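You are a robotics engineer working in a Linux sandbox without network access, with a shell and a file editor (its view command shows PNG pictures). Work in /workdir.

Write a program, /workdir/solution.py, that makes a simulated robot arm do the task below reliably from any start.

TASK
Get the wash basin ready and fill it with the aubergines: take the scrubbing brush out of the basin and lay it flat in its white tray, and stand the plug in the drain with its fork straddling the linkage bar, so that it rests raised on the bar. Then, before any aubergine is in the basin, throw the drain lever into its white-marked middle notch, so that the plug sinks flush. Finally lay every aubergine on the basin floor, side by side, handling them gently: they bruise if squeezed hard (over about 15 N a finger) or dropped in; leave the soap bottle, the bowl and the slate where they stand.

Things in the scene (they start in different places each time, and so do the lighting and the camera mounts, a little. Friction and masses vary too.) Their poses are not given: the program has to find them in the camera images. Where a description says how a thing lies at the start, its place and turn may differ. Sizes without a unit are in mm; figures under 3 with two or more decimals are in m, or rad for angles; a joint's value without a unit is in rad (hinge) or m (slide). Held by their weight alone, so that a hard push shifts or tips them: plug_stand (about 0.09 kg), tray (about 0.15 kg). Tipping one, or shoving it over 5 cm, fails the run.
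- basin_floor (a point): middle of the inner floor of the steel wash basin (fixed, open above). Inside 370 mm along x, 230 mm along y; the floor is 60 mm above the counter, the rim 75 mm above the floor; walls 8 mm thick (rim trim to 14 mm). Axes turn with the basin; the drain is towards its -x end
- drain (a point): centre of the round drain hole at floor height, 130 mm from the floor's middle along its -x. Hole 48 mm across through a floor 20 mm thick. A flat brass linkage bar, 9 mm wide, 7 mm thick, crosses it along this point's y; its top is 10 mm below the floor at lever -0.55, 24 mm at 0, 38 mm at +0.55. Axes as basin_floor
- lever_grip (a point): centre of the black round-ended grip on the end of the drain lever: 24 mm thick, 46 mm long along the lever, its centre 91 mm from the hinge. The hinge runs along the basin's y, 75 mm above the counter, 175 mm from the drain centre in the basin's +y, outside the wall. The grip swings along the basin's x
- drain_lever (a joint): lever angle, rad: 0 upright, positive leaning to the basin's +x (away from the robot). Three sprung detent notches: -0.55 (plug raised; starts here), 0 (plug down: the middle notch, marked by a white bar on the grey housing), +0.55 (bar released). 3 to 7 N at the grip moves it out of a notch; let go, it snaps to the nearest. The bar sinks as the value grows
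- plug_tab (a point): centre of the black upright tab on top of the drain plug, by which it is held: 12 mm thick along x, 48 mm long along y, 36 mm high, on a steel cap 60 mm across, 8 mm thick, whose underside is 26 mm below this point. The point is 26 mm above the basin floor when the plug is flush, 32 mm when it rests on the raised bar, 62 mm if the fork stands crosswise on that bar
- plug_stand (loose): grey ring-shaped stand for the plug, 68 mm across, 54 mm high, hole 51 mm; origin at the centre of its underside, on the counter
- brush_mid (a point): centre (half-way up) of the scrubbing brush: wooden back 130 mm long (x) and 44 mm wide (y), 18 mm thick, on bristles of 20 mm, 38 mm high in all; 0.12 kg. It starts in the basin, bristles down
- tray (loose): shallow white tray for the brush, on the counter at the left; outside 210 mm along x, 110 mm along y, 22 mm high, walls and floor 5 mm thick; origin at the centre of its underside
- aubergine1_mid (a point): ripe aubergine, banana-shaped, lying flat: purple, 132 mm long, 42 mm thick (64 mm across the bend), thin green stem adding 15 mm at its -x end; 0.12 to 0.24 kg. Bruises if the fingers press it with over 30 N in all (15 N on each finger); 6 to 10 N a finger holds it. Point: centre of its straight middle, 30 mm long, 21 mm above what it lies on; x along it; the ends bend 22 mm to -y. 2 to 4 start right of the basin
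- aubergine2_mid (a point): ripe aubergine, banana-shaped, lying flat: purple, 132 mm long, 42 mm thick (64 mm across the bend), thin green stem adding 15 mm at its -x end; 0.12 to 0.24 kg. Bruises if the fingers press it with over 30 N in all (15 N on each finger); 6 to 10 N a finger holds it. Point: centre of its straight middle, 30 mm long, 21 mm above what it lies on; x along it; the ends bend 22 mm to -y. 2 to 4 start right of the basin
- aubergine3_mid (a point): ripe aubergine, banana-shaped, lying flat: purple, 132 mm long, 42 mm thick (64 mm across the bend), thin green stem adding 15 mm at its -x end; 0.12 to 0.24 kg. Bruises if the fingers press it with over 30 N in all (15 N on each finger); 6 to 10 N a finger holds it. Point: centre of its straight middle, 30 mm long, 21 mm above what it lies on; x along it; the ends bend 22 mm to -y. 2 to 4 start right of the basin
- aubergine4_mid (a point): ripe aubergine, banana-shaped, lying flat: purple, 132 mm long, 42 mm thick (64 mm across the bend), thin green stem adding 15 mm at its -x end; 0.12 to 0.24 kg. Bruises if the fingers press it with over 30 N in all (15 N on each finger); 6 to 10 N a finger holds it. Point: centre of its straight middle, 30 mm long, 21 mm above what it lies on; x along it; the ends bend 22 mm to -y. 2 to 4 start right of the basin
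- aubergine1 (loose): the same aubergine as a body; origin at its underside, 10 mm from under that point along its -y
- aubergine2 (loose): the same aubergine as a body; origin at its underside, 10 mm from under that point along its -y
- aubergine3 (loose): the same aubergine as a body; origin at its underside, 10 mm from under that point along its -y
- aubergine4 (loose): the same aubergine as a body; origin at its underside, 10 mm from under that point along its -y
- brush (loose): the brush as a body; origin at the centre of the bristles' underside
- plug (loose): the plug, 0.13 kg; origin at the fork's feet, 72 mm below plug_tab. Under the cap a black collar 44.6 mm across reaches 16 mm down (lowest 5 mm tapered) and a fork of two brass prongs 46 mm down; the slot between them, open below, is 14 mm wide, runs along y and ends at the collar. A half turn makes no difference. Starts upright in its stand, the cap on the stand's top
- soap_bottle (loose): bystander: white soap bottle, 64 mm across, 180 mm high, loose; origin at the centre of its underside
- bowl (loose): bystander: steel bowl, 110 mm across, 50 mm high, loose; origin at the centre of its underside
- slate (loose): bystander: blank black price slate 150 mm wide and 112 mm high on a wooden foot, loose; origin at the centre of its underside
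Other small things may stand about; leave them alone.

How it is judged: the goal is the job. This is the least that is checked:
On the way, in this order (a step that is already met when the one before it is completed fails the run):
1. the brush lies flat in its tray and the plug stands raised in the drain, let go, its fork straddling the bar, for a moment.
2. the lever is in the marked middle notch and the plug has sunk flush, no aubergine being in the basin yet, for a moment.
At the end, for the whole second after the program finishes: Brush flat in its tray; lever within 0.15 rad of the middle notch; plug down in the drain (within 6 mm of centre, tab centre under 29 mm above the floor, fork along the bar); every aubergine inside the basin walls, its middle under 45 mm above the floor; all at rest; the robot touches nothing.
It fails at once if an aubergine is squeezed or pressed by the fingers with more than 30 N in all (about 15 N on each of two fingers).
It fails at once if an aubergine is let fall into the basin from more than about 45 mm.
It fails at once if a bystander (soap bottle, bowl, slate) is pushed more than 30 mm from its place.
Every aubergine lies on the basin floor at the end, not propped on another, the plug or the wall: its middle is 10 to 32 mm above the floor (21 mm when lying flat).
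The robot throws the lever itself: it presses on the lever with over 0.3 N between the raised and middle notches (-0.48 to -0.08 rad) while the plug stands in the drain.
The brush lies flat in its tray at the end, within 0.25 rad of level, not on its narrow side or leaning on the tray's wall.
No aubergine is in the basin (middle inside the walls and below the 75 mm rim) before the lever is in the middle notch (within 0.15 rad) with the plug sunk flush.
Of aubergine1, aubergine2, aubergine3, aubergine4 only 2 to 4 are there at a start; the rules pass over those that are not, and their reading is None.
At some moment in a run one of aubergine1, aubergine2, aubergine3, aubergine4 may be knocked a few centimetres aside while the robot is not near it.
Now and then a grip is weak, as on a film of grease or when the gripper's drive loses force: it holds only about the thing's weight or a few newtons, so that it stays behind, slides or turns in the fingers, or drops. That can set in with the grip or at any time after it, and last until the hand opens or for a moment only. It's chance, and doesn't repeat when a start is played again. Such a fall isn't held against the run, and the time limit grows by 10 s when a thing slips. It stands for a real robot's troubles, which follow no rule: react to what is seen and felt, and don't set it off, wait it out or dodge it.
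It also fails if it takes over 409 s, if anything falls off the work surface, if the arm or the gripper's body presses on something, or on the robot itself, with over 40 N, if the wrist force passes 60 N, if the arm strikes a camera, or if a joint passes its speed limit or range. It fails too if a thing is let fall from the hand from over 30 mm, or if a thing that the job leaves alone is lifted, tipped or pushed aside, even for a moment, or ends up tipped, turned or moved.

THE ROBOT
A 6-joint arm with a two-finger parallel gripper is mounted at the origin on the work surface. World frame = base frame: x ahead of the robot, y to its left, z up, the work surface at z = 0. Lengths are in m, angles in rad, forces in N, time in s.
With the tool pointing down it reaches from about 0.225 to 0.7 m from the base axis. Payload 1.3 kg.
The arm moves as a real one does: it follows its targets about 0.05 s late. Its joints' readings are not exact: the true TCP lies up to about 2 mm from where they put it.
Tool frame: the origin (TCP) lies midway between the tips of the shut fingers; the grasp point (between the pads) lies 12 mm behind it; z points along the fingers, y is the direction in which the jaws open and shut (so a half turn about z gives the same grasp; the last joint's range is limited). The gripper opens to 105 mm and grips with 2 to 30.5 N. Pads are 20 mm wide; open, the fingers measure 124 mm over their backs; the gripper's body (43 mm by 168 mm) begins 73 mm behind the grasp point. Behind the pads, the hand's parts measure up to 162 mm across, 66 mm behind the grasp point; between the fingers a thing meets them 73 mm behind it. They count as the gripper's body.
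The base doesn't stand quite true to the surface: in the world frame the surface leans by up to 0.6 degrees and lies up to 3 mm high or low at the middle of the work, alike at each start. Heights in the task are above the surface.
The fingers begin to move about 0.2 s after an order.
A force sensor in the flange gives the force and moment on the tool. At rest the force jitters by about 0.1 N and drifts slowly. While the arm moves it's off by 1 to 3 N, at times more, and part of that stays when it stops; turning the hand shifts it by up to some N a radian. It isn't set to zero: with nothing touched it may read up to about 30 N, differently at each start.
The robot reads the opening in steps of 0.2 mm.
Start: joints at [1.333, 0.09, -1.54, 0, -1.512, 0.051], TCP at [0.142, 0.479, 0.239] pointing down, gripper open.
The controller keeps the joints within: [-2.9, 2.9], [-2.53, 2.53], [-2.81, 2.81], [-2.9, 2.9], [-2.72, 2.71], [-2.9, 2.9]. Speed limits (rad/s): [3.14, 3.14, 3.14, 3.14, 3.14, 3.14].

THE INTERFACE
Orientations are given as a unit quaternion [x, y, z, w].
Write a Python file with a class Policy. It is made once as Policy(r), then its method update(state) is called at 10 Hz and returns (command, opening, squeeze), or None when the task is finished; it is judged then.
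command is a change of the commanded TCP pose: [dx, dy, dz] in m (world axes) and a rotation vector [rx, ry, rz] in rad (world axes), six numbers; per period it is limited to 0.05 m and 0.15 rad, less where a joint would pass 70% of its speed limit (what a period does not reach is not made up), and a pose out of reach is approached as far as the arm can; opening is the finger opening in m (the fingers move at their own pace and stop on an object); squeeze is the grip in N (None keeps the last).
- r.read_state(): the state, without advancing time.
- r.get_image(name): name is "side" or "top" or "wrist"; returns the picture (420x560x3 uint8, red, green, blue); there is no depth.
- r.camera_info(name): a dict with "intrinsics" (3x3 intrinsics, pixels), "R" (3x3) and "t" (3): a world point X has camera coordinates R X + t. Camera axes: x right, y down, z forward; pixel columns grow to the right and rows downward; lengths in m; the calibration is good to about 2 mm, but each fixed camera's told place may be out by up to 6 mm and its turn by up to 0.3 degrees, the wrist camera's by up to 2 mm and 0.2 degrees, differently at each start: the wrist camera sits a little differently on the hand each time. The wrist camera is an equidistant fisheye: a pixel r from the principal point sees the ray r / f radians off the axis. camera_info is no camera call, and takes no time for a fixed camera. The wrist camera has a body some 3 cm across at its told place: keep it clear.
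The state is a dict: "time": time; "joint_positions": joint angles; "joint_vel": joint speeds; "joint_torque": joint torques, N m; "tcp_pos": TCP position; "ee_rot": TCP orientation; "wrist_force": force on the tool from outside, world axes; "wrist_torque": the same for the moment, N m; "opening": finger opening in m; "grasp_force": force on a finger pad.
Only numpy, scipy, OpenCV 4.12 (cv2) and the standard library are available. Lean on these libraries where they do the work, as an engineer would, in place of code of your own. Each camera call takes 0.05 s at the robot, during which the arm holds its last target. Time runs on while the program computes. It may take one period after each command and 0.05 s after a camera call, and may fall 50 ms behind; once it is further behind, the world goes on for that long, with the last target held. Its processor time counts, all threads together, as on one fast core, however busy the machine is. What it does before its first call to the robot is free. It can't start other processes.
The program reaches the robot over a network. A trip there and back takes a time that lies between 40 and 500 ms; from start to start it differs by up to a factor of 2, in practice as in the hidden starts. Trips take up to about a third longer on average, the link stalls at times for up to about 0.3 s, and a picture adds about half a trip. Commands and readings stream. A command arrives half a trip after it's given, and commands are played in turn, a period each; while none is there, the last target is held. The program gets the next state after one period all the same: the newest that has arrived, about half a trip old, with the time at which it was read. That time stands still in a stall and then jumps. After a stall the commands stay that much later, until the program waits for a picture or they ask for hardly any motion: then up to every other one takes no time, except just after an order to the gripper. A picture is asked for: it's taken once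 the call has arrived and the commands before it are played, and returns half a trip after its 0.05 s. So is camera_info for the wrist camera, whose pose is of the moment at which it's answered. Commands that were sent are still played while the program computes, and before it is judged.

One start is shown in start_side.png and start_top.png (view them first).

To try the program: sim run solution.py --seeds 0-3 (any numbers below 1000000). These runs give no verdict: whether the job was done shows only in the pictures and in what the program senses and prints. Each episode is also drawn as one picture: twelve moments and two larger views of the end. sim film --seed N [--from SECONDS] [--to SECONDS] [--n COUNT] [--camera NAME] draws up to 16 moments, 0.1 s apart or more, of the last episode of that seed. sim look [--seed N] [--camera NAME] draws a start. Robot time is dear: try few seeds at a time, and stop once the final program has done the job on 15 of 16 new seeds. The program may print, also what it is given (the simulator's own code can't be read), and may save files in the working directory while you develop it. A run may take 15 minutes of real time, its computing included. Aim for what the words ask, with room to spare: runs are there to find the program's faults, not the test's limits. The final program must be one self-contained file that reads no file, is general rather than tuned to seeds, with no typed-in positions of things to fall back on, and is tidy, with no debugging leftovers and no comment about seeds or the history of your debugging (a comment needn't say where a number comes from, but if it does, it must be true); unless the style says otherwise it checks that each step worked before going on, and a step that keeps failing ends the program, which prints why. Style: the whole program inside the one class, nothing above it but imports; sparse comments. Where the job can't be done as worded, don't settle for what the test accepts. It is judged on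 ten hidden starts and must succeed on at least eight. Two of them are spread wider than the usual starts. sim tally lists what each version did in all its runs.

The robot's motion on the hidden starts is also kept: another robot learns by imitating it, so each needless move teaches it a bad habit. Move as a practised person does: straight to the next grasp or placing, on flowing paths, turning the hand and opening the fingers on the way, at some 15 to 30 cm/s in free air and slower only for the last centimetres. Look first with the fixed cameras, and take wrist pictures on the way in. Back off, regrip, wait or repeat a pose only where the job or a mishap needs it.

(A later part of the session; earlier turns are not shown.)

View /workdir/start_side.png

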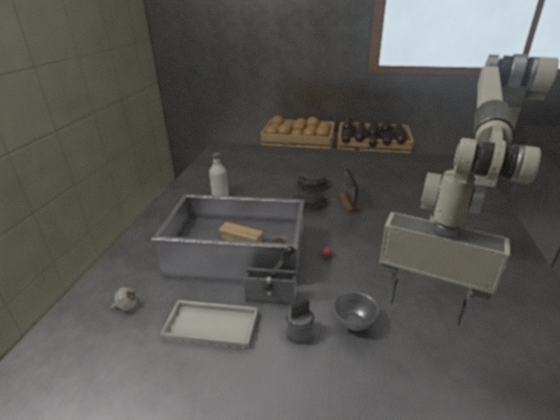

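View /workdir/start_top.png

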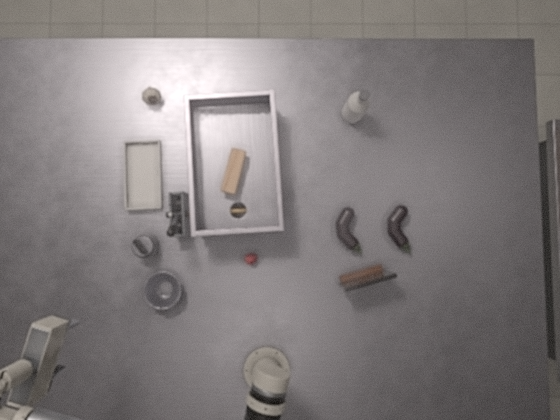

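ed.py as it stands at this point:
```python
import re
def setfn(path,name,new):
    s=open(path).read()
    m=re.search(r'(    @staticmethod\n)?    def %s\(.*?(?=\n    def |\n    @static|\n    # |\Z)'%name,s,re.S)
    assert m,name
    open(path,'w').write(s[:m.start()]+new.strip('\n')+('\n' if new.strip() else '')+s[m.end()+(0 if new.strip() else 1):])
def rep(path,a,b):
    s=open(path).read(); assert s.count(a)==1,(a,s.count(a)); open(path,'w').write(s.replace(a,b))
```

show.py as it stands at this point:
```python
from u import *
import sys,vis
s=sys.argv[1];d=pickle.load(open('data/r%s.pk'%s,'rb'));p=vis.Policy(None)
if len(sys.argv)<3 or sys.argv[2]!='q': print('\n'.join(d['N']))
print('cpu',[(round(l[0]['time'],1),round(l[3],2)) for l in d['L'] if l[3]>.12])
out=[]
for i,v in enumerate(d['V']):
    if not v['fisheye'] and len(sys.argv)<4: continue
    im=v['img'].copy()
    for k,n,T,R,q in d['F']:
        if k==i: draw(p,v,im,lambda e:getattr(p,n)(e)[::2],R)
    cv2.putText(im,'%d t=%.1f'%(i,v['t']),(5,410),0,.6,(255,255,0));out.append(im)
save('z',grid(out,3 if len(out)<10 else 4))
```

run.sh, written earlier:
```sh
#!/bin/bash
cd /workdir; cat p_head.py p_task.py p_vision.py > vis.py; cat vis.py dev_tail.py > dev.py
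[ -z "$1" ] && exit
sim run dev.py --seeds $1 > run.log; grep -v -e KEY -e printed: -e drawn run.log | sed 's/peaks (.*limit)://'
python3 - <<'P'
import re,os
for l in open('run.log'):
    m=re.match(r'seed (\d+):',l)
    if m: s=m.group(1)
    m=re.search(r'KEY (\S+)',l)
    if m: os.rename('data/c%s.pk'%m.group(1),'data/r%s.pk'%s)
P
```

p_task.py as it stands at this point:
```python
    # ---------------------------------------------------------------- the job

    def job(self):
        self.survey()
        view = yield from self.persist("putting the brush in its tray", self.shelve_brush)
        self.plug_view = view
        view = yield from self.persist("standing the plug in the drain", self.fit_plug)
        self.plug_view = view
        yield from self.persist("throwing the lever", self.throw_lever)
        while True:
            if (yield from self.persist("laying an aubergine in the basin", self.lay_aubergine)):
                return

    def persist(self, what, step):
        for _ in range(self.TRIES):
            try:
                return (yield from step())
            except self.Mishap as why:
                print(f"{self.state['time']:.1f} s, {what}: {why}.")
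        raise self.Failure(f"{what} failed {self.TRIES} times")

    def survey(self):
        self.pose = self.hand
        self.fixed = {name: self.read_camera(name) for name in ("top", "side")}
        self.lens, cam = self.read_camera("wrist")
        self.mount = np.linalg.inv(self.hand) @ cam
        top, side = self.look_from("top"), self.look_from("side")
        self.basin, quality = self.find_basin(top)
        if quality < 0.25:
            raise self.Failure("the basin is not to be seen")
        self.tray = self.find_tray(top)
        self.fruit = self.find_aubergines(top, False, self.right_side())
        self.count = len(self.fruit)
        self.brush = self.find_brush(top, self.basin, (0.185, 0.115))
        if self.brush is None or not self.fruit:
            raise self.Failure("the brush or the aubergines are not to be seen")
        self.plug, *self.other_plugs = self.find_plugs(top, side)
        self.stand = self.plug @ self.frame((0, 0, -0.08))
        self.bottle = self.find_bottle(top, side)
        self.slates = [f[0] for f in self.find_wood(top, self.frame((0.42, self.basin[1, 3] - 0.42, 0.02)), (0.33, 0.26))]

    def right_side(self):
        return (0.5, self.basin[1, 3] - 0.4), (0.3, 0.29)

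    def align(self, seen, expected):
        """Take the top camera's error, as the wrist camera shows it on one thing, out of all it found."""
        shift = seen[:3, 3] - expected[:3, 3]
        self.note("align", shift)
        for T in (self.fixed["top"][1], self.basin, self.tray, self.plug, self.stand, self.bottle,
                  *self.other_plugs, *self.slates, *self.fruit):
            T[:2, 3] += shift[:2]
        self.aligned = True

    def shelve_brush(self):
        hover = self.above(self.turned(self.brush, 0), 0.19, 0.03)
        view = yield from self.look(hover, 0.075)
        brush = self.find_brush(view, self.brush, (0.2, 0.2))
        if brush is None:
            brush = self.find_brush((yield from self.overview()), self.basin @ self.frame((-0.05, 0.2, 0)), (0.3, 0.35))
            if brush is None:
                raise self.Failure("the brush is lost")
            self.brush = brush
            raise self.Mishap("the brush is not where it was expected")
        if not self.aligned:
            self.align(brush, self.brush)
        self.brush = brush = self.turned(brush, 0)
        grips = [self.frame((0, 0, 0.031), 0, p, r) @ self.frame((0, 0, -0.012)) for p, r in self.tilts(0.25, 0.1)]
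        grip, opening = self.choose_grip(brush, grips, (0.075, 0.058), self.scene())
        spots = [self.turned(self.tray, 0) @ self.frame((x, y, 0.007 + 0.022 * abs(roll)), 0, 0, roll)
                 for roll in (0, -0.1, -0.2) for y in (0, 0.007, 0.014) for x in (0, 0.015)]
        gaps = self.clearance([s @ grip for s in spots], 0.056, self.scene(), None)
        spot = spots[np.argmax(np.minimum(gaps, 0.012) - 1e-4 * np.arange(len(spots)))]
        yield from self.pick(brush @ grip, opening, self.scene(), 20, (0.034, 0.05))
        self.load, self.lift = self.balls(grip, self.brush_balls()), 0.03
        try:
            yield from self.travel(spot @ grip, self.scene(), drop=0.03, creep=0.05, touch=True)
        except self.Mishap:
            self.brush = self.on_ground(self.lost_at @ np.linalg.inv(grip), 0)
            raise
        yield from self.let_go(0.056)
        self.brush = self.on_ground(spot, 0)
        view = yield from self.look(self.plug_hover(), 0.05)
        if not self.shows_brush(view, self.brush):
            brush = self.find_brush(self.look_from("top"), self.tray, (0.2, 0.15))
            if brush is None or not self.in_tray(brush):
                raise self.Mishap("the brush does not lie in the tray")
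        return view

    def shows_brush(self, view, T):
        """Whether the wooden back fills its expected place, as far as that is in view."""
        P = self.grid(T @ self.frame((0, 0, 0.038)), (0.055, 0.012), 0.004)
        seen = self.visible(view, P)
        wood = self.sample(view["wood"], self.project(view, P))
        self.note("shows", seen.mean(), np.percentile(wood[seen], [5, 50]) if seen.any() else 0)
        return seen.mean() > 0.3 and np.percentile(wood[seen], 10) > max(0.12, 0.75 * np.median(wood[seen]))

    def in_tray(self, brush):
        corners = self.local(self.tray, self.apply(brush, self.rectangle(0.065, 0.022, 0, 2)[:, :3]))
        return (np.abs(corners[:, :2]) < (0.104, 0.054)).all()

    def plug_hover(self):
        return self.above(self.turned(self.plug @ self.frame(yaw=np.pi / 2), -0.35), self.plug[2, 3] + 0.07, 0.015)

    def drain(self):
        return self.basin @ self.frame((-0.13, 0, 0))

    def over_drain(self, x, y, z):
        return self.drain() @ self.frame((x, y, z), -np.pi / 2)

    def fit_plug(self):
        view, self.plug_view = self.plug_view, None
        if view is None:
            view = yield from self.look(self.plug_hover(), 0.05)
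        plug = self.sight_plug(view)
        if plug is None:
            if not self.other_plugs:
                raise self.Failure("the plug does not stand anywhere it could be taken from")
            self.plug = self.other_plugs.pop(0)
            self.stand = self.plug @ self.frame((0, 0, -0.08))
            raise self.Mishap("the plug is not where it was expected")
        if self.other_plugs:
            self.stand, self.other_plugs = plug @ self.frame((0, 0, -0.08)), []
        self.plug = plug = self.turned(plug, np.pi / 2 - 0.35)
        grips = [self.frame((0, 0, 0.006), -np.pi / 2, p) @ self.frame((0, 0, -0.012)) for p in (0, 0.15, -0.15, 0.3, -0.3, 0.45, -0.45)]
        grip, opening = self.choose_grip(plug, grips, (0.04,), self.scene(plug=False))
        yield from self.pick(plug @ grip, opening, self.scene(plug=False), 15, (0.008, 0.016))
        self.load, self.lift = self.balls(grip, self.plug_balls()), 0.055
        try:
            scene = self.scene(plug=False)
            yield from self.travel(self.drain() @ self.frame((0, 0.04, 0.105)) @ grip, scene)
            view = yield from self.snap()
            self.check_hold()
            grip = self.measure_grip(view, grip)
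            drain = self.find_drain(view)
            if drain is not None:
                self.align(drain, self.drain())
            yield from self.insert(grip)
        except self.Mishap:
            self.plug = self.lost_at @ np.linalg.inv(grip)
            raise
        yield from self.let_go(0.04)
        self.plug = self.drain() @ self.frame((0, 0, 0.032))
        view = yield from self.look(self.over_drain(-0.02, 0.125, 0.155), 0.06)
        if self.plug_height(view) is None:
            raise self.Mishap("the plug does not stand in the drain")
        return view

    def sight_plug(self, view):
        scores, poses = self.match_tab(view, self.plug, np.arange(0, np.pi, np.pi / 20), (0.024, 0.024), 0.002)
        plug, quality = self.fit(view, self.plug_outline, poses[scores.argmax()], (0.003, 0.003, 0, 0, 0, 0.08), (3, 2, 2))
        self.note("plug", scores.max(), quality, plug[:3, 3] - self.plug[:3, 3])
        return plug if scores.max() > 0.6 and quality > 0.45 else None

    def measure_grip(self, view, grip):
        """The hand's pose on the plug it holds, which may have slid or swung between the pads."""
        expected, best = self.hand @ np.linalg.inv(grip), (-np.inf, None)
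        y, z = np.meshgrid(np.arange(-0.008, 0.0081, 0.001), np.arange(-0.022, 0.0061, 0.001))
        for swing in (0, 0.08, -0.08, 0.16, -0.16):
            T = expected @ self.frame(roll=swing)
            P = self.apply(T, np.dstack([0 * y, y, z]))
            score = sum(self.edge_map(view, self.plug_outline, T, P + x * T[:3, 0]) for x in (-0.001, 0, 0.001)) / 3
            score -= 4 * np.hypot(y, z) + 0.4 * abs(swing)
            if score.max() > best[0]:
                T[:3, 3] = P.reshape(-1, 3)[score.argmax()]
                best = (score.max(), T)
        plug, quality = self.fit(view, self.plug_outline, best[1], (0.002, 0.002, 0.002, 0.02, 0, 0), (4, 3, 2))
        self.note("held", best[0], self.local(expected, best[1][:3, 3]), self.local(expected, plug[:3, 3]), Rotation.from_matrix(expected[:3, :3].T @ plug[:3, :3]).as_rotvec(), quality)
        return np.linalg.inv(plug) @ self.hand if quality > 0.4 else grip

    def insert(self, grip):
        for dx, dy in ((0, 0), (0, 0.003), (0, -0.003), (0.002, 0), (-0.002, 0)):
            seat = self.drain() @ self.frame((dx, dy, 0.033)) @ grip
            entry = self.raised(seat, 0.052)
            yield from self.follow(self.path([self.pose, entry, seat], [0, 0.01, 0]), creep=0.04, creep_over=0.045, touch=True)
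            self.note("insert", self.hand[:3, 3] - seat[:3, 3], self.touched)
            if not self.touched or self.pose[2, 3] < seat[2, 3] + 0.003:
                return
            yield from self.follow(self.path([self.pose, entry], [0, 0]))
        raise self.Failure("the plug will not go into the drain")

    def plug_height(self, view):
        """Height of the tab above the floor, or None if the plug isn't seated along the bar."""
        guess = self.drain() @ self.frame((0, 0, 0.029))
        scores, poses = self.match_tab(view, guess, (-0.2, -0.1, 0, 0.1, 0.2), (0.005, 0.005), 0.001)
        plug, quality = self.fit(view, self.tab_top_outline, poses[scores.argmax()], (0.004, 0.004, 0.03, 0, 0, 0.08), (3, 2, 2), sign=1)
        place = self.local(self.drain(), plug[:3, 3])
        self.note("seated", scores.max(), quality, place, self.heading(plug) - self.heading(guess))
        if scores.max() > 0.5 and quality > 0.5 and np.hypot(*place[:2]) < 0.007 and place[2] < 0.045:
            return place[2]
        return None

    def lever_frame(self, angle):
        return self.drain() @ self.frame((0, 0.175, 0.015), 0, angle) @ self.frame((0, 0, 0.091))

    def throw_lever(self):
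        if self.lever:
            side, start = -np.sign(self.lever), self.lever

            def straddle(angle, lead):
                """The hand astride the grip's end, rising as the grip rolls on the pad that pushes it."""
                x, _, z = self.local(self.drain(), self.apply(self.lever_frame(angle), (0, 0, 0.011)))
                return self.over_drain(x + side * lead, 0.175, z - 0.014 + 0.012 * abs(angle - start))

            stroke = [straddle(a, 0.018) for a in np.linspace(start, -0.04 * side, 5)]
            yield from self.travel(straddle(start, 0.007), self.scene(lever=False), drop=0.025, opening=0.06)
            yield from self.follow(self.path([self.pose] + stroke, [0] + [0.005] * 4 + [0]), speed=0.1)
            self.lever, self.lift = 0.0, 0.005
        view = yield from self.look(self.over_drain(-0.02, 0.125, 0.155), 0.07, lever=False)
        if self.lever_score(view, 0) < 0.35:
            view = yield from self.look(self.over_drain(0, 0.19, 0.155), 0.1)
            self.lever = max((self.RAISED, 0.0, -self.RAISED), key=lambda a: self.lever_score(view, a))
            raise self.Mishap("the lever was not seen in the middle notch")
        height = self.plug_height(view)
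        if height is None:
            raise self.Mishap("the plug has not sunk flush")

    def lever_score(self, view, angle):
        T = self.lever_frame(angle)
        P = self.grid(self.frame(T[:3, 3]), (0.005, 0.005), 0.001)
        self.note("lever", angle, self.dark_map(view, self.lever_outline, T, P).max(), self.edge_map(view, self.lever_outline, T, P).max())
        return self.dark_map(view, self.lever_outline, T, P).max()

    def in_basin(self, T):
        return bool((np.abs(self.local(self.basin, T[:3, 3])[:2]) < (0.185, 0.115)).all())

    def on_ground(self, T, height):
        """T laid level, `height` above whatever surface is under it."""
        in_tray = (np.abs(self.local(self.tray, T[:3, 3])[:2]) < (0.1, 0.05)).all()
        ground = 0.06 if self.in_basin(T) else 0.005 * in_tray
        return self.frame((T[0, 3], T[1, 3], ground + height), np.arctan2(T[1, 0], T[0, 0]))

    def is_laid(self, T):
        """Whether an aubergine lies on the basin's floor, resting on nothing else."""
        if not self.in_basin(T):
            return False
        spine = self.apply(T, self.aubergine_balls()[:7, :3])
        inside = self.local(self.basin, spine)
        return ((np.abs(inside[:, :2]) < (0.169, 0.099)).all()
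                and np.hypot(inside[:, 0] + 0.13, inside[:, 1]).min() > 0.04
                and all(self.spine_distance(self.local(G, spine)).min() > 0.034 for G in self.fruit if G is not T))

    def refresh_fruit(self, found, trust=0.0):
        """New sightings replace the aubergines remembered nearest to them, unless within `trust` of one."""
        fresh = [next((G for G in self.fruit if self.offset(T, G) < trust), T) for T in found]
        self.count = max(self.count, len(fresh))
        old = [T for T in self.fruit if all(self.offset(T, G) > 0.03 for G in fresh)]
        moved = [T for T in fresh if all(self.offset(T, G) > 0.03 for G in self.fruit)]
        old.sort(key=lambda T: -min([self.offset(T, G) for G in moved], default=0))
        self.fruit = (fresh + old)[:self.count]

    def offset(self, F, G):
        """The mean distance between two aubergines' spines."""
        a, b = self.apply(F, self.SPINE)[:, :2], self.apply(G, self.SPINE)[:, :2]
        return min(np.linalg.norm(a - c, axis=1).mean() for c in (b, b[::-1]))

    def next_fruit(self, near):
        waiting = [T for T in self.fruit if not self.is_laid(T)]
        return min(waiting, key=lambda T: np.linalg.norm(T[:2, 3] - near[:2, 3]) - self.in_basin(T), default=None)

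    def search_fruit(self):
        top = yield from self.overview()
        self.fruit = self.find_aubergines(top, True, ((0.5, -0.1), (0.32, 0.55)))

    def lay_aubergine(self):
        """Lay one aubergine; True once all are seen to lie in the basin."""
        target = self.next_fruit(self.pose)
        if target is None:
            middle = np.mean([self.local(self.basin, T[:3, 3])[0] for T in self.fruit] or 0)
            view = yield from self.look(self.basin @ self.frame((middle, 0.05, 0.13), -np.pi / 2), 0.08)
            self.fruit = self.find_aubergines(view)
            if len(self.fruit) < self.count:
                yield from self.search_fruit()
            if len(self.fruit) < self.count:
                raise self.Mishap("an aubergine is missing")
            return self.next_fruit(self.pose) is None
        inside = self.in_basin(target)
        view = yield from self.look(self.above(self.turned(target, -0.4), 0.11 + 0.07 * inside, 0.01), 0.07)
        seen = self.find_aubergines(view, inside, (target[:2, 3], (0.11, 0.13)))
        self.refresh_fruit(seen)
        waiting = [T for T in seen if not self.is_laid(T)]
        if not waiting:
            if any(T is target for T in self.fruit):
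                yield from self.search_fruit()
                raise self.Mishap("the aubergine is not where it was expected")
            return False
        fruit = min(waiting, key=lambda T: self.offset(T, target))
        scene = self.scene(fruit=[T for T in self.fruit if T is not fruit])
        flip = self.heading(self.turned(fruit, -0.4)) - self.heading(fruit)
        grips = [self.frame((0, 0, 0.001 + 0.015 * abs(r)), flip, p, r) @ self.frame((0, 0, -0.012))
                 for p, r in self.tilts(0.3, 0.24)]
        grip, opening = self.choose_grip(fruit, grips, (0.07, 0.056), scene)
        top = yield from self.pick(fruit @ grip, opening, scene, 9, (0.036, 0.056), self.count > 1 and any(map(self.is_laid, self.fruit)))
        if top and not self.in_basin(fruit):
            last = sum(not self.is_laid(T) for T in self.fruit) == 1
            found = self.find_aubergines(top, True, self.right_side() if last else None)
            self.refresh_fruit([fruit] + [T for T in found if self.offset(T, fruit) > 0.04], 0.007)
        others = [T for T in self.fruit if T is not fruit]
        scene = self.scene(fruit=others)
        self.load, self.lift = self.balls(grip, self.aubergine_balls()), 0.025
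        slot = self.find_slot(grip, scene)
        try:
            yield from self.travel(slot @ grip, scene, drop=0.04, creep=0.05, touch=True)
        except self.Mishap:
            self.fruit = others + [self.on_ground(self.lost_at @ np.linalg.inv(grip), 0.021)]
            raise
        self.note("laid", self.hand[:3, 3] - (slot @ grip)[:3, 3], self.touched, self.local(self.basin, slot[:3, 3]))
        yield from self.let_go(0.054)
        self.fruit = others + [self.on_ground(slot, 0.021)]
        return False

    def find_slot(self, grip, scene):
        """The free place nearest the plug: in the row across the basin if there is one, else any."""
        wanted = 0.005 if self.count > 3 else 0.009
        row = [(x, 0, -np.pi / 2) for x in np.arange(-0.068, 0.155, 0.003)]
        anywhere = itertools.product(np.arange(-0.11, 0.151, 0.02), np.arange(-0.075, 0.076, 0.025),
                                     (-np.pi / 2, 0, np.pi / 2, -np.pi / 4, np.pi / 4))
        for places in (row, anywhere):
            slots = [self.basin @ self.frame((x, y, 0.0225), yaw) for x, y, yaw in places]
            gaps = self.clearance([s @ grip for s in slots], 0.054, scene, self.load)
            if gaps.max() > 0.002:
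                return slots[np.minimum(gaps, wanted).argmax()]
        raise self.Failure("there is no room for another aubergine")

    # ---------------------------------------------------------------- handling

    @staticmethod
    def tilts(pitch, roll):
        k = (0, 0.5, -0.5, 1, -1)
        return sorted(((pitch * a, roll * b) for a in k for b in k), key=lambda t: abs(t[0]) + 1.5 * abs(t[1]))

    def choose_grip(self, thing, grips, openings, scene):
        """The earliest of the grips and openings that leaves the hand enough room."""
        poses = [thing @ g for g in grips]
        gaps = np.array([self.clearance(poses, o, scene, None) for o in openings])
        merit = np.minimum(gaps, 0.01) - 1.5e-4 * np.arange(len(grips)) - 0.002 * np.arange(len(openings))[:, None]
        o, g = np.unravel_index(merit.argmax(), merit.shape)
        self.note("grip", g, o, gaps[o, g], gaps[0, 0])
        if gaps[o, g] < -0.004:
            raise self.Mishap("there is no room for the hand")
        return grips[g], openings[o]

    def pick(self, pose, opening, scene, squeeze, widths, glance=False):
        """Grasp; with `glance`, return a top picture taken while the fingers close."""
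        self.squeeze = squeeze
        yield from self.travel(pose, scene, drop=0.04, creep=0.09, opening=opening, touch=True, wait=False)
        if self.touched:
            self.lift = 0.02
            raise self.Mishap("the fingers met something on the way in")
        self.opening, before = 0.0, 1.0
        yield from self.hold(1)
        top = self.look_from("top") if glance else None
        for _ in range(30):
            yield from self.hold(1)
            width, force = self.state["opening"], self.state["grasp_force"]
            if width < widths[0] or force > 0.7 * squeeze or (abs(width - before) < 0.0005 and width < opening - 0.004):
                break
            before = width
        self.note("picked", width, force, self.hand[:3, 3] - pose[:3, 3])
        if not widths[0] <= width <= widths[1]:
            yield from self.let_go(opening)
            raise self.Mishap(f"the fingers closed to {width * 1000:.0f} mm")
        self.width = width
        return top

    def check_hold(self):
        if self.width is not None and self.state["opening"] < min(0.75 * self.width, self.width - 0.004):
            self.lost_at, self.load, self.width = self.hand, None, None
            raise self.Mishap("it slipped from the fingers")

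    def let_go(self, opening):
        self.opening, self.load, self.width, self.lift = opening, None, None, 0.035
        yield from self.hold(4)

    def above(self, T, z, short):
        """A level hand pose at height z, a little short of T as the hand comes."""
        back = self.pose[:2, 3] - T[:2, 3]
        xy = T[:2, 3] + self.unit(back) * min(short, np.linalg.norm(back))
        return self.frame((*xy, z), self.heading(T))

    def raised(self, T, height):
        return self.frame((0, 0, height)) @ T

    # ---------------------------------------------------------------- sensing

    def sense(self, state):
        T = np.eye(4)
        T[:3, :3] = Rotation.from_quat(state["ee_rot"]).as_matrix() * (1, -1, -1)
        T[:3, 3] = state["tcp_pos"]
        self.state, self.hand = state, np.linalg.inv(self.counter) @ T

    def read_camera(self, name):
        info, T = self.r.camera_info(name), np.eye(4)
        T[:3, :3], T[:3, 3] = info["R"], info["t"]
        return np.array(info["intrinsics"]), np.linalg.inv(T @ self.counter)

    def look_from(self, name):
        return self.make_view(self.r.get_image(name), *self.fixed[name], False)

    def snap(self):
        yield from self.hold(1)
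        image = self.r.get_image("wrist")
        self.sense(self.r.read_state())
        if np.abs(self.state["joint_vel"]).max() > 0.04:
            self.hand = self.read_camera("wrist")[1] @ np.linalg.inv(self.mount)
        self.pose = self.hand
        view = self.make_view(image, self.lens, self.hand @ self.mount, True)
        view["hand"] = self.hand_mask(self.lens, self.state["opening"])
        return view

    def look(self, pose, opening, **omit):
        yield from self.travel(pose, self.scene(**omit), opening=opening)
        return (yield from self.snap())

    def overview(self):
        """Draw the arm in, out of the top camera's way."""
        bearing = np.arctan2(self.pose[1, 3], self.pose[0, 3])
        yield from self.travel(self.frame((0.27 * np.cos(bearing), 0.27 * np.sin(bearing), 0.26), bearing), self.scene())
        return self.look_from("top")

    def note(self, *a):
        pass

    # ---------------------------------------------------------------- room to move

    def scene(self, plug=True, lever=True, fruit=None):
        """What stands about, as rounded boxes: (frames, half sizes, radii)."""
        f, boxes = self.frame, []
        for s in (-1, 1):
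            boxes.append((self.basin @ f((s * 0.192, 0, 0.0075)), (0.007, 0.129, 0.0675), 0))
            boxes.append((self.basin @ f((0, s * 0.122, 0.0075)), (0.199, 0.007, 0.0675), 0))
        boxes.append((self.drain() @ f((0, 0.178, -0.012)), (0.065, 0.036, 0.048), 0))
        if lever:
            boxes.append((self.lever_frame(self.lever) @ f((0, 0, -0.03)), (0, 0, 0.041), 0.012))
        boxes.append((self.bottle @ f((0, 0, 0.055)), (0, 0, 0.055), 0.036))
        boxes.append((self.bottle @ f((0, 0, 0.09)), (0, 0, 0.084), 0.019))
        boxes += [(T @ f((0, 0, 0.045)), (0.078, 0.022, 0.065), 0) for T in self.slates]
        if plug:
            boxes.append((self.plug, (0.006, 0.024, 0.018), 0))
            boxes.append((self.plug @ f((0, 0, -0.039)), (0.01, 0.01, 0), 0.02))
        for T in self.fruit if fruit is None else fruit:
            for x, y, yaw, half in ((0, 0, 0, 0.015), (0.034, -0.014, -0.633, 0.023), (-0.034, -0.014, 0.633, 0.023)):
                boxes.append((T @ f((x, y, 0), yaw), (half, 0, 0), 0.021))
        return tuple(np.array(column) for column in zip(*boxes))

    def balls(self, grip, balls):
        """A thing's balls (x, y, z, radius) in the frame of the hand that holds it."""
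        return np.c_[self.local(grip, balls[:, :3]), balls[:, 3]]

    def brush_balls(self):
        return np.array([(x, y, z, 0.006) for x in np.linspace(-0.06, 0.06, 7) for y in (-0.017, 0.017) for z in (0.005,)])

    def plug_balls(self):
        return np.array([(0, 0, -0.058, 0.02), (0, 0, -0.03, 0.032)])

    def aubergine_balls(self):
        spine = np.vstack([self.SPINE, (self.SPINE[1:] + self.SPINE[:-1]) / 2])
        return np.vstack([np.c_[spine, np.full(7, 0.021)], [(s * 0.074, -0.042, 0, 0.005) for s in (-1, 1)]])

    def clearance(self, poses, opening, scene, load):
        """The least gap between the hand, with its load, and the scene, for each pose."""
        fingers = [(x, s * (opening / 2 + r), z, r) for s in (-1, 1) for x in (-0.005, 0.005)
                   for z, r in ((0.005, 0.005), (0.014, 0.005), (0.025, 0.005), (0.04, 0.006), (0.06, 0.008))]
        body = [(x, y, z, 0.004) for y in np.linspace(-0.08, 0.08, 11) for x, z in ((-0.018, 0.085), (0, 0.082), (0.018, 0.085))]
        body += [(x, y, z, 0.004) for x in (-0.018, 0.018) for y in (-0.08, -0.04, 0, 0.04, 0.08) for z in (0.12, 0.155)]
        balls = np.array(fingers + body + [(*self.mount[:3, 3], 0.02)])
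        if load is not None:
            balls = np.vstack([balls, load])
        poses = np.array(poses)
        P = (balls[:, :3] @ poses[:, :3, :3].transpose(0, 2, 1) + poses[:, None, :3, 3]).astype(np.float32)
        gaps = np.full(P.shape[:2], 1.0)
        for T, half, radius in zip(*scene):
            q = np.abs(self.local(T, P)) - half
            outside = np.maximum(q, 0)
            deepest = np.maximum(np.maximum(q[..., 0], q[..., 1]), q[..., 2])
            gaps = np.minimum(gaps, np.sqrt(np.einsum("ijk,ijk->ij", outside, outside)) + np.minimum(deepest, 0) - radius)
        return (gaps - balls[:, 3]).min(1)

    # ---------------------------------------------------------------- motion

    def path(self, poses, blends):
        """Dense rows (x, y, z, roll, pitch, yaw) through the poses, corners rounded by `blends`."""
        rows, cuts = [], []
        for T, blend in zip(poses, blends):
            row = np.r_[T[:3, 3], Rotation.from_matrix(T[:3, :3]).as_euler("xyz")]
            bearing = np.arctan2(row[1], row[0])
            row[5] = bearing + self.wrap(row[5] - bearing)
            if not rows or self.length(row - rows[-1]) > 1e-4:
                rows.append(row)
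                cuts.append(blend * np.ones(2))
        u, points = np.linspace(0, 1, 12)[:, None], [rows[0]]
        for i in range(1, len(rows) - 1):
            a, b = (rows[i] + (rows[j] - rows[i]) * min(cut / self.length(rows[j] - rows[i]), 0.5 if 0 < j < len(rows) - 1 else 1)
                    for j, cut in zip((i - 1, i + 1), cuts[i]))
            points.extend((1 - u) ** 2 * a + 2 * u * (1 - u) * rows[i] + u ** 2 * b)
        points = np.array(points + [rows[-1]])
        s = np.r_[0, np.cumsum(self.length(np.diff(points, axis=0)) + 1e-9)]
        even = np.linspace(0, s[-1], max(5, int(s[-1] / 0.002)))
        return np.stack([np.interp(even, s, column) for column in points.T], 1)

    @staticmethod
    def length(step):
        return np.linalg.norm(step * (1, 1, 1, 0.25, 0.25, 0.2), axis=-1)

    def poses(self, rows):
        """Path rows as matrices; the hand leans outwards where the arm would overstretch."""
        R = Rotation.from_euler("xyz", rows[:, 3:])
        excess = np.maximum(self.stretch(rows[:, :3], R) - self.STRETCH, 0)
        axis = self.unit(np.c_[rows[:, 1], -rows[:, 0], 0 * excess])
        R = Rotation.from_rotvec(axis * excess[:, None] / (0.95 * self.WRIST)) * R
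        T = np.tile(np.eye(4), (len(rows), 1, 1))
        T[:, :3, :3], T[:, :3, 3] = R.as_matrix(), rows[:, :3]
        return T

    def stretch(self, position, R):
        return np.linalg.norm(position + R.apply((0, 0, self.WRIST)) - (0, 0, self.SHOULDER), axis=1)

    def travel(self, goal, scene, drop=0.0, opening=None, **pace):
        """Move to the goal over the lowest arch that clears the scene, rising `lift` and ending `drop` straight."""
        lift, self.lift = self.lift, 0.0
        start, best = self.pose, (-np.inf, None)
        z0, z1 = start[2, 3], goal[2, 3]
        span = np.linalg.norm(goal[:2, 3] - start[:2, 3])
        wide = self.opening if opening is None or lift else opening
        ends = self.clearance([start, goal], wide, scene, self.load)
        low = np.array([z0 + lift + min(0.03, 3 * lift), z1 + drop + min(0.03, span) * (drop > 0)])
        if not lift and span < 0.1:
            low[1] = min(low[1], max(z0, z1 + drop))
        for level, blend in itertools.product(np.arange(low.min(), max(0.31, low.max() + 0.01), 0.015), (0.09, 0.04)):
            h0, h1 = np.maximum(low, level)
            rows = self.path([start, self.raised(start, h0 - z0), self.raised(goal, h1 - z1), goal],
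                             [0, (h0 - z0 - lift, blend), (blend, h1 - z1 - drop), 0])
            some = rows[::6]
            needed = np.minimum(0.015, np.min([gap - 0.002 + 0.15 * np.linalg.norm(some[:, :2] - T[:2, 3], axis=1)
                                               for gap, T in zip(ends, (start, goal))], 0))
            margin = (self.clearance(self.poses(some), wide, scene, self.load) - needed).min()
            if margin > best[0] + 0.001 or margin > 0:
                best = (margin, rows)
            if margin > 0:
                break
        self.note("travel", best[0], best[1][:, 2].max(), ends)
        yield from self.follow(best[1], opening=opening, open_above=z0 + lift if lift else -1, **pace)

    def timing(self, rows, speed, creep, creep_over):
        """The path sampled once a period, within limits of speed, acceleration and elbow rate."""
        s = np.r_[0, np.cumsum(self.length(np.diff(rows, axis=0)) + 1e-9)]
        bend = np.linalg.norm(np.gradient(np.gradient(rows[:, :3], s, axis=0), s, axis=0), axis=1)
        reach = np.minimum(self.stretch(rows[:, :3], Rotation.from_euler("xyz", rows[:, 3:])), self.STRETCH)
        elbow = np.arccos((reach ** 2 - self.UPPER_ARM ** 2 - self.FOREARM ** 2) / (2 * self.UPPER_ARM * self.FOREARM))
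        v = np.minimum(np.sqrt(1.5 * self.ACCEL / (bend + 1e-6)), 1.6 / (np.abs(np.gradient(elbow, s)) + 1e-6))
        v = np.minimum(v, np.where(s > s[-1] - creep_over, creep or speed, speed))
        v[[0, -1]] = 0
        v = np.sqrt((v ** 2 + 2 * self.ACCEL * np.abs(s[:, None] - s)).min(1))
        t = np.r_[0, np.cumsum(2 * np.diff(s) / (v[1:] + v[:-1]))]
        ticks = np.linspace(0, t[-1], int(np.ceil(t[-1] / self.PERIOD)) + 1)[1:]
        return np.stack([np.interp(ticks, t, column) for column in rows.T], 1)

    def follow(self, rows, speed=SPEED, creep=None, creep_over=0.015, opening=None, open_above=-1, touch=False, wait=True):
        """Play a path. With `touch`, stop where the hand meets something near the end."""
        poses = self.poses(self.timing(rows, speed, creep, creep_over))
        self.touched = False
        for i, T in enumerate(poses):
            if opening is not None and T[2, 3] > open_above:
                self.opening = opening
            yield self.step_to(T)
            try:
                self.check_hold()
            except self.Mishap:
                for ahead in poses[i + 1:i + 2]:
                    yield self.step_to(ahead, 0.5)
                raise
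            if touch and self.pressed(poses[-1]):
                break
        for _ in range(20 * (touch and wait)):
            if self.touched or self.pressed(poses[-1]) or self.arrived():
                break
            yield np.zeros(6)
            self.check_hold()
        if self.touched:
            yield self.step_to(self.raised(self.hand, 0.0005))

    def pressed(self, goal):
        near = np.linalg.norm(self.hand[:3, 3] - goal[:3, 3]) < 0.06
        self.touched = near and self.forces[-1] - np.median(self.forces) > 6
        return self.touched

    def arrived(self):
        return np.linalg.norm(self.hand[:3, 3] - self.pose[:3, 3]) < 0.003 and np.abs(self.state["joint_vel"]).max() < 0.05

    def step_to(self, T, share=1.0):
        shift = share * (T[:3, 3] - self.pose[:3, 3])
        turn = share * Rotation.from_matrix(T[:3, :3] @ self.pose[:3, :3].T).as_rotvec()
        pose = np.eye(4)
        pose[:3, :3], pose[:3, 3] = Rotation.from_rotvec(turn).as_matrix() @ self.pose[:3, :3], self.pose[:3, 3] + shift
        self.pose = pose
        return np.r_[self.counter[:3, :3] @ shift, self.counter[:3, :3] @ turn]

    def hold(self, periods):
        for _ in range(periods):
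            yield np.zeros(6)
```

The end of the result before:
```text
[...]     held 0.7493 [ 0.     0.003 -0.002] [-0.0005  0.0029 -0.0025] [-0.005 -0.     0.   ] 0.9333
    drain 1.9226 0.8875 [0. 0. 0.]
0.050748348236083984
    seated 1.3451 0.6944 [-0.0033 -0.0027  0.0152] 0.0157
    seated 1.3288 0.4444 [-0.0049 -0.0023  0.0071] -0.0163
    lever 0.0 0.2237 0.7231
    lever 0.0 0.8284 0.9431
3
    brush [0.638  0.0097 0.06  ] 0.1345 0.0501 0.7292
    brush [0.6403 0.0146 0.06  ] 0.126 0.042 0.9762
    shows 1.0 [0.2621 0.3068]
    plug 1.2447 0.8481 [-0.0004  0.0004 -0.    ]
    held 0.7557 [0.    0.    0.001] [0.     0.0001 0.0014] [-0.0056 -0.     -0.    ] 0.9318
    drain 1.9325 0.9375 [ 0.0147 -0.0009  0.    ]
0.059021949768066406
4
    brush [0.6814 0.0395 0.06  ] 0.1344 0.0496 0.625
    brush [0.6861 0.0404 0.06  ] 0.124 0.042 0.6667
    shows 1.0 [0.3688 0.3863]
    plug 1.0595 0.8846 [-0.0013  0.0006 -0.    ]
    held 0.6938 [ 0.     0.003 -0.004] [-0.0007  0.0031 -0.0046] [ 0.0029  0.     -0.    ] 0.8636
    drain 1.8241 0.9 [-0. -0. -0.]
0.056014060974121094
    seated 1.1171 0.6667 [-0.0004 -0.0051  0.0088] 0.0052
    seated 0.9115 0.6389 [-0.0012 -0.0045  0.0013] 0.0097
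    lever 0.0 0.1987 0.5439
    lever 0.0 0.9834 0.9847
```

```bash
cd /workdir; python3 - <<'E'
from ed import *
f='p_vision.py';t='p_task.py'
rep(t,'np.arange(-0.022, 0.0061, 0.001))','np.r_[-0.022:-0.0055:0.001, 0, 0.006, 0.009])')
rep(t,'score -= 4 * np.hypot(y, z) + 0.4 * abs(swing)','score -= 4 * np.abs(y) + 0.1 * (z != 0) + 0.4 * abs(swing)')
rep(t,'(0.002, 0.002, 0.002, 0.02, 0, 0), (4, 3, 2))','(0.002, 0.002, 0.0002, 0.02, 0, 0), (4, 3, 2))')
rep(t,'''        plug, quality = self.fit(view, self.tab_top_outline, poses[scores.argmax()], (0.004, 0.004, 0.03, 0, 0, 0.08), (3, 2, 2), sign=1)
''','''        plug, quality = self.fit(view, self.plug_outline, poses[scores.argmax()], (0.002, 0.002, 0, 0, 0, 0.08), (3, 2, 2))
''')
rep(t,'self.lever_score(view, 0) < 0.35','self.lever_score(view, 0) < 0.55')
E
time ./run.sh 2-9; for s in 2 3 4 5 6 7 8 9; do echo $s; python3 show.py $s | grep -e align -e held -e 'drain ' -e insert -e seated -e lever -e shows -e 'grip [1-9]' -e 'travel -'; done
```

```text
seed 2: ran (53.77 s, 1.15 s of it while the program computed)
   {'wrist_N': 12.03, 'joint_speed': 0.43}
    Done.
seed 3: ran (43.42 s, 0.93 s of it while the program computed)
   {'wrist_N': 13.36, 'joint_speed': 0.42}
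    Done.
seed 4: ran (63.88 s, 1.15 s of it while the program computed)
   {'wrist_N': 13.74, 'joint_speed': 0.45}
    Done.
seed 5: ran (68.18 s, 3.08 s of it while the program computed)
   {'wrist_N': 12.14, 'joint_speed': 0.51}
    46.7 s, laying an aubergine in the basin: the aubergine is not where it was expected.
    52.7 s, laying an aubergine in the basin: the aubergine is not where it was expected.
    56.8 s, laying an aubergine in the basin: the aubergine is not where it was expected.
    63.1 s, laying an aubergine in the basin: the aubergine is not where it was expected.
    66.6 s, laying an aubergine in the basin: there is no room for the hand.
    Stopped: laying an aubergine in the basin failed 5 times.
seed 6: ran (45.68 s, 0.87 s of it while the program computed)
   {'wrist_N': 11.97, 'joint_speed': 0.42}
    Done.
seed 7: ran (68.35 s, 1.27 s of it while the program computed)
   {'wrist_N': 13.36, 'joint_speed': 0.44}
    30.3 s, laying an aubergine in the basin: it slipped from the fingers.
    Done.
seed 8: ran (55.99 s, 0.95 s of it while the program computed)
   {'wrist_N': 12.41, 'joint_speed': 0.42}
    37.0 s, laying an aubergine in the basin: it slipped from the fingers.
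    Done.
seed 9: ran (47.17 s, 0.98 s of it while the program computed)
   {'wrist_N': 12.41, 'joint_speed': 0.41}
    37.0 s, laying an aubergine in the basin: the fingers closed to 61 mm.
    Done.
8 run
2
4.4 align [-0.0043  0.0066 -0.    ]
12.2 shows 1.0 [0.3631 0.3989]
16.4 held 0.7247 [-0.     0.002  0.   ] [-0.0007  0.0016  0.    ] [-0.0066  0.     -0.    ] 0.8913
16.4 drain 1.9222 0.9125 [ 0.0008 -0.006   0.    ]
16.4 align [ 0.0002 -0.006   0.    ]
18.4 insert [-0.0007 -0.0005 -0.0009] 0.0
20.6 seated 1.3657 1.0 [-0.0025  0.0002  0.029 ] -0.0018
23.4 lever 0.0 0.9229 0.9392
23.4 seated 1.3151 0.8734 [-0.0033  0.001   0.029 ] -0.0013
26.4 grip 2.0 0.0 0.0289 0.0081
3
4.6 align [ 0.0026  0.005  -0.    ]
12.0 shows 1.0 [0.2645 0.3049]
16.5 held 0.7768 [0. 0. 0.] [-0.0002  0.      0.    ] [-0.0109  0.     -0.    ] 0.7727
16.5 drain 1.9187 0.9625 [-0.0025 -0.0013  0.    ]
16.5 align [-0.0024 -0.0014  0.    ]
18.4 insert [-0.0003  0.0001 -0.0004] 0.0
20.4 seated 1.3466 1.0 [-0.0017  0.0005  0.029 ] 0.0049
23.2 lever 0.0 0.9871 0.9972
23.2 seated 1.3103 0.8481 [-0.0024  0.0013  0.029 ] 0.004
4
4.9 align [ 0.0055  0.001  -0.    ]
12.7 shows 1.0 [0.3672 0.3853]
17.4 held 0.6569 [ 0.     0.003 -0.   ] [-0.0002  0.0028  0.    ] [-0.0112 -0.     -0.    ] 0.8837
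17.4 drain 1.815 0.9125 [ 0.0041 -0.0048  0.    ]
17.4 align [ 0.0035 -0.0053  0.    ]
19.4 insert [-0.0005 -0.0002  0.0002] 0.0
21.5 seated 1.0717 0.9873 [-0.0021 -0.0006  0.029 ] -0.0006
24.4 lever 0.0 0.9764 0.9883
24.4 seated 0.9051 0.6709 [-0.0016  0.0005  0.029 ] 0.0141
5
4.5 align [ 0.0036  0.0059 -0.    ]
11.6 shows 1.0 [0.379  0.4202]
16.2 held 0.7459 [ 0.    -0.001  0.   ] [-0.0005 -0.0007  0.    ] [-0.0015 -0.      0.    ] 0.8222
16.2 drain 1.9275 0.925 [-0.0046 -0.0076  0.    ]
16.2 align [-0.0048 -0.0074  0.    ]
18.2 insert [-0.0002  0.      0.0004] 0.0
20.3 seated 1.408 0.9873 [-0.0022  0.0007  0.029 ] 0.0003
23.1 lever 0.0 0.9971 0.9993
23.1 seated 1.316 0.7848 [-0.0028  0.001   0.029 ] 0.0016
66.6 grip 12.0 0.0 -0.0161 -0.0192
6
4.5 align [-0.0019  0.0024 -0.    ]
12.2 shows 1.0 [0.3738 0.4063]
17.3 held 0.6328 [ 0.     0.002 -0.   ] [-0.001   0.0023  0.    ] [0.023 0.    0.   ] 0.7609
17.3 drain 1.7486 0.775 [0.003  0.0015 0.    ]
17.3 align [0.0029 0.0016 0.    ]
19.4 insert [-0.0002  0.0001  0.0001] 0.0
21.6 seated 1.3241 0.9873 [-0.0016 -0.0019  0.029 ] 0.0161
24.6 lever 0.0 0.9196 0.9483
24.6 seated 1.1927 0.8987 [-0.002  -0.0015  0.029 ] 0.012
7
4.8 align [0.0021 0.003  0.    ]
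12.4 shows 1.0 [0.3733 0.4171]
18.1 held 0.7216 [ 0.    -0.001 -0.   ] [ 0.0005 -0.0011  0.    ] [-0.003  0.    -0.   ] 0.8889
18.1 drain 1.9414 0.9375 [-0.0047 -0.0007  0.    ]
18.1 align [-0.0047 -0.0004  0.    ]
20.1 insert [-0.0005 -0.0001 -0.0006] 0.0
22.2 seated 1.3629 0.9873 [-0.0021  0.0006  0.029 ] 0.0035
25.2 lever 0.0 0.9229 0.9068
25.2 seated 1.3308 0.8481 [-0.0027  0.001   0.029 ] 0.0029
8
4.4 align [-0.0006  0.003  -0.    ]
11.3 shows 1.0 [0.3742 0.4138]
16.4 held 0.5997 [-0.     0.001 -0.009] [ 0.0001  0.001  -0.009 ] [0.0066 0.     0.    ] 0.913
16.4 drain 1.8173 0.85 [ 0.0003  0.0013 -0.    ]
16.4 align [ 0.0003  0.0013 -0.    ]
18.4 insert [-0.0005 -0.0002 -0.001 ] 0.0
20.4 seated 1.36 1.0 [-0.0023 -0.0018  0.029 ] -0.0007
23.2 lever 0.0 0.9956 0.9988
23.2 seated 1.3303 0.8987 [-0.0028 -0.0013  0.029 ] 0.0017
9
4.4 align [-0.0022  0.002  -0.    ]
11.1 shows 1.0 [0.3956 0.4089]
16.3 held 0.6196 [0. 0. 0.] [-0.0009 -0.0005  0.    ] [-0.0079  0.      0.    ] 0.8913
16.3 drain 1.8763 0.95 [-0.0035 -0.0051  0.    ]
16.3 align [-0.0031 -0.0053  0.    ]
18.3 insert [-0.0006 -0.0005 -0.0012] 0.0
20.3 seated 1.3925 1.0 [-0.0022 -0.0001  0.029 ] -0.0006
23.2 lever 0.0 0.9918 0.999
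23.2 seated 1.284 0.8734 [-0.003   0.0007  0.029 ] 0.0032

real	2m46.579s
user	0m0.052s
sys	0m0.015s
```

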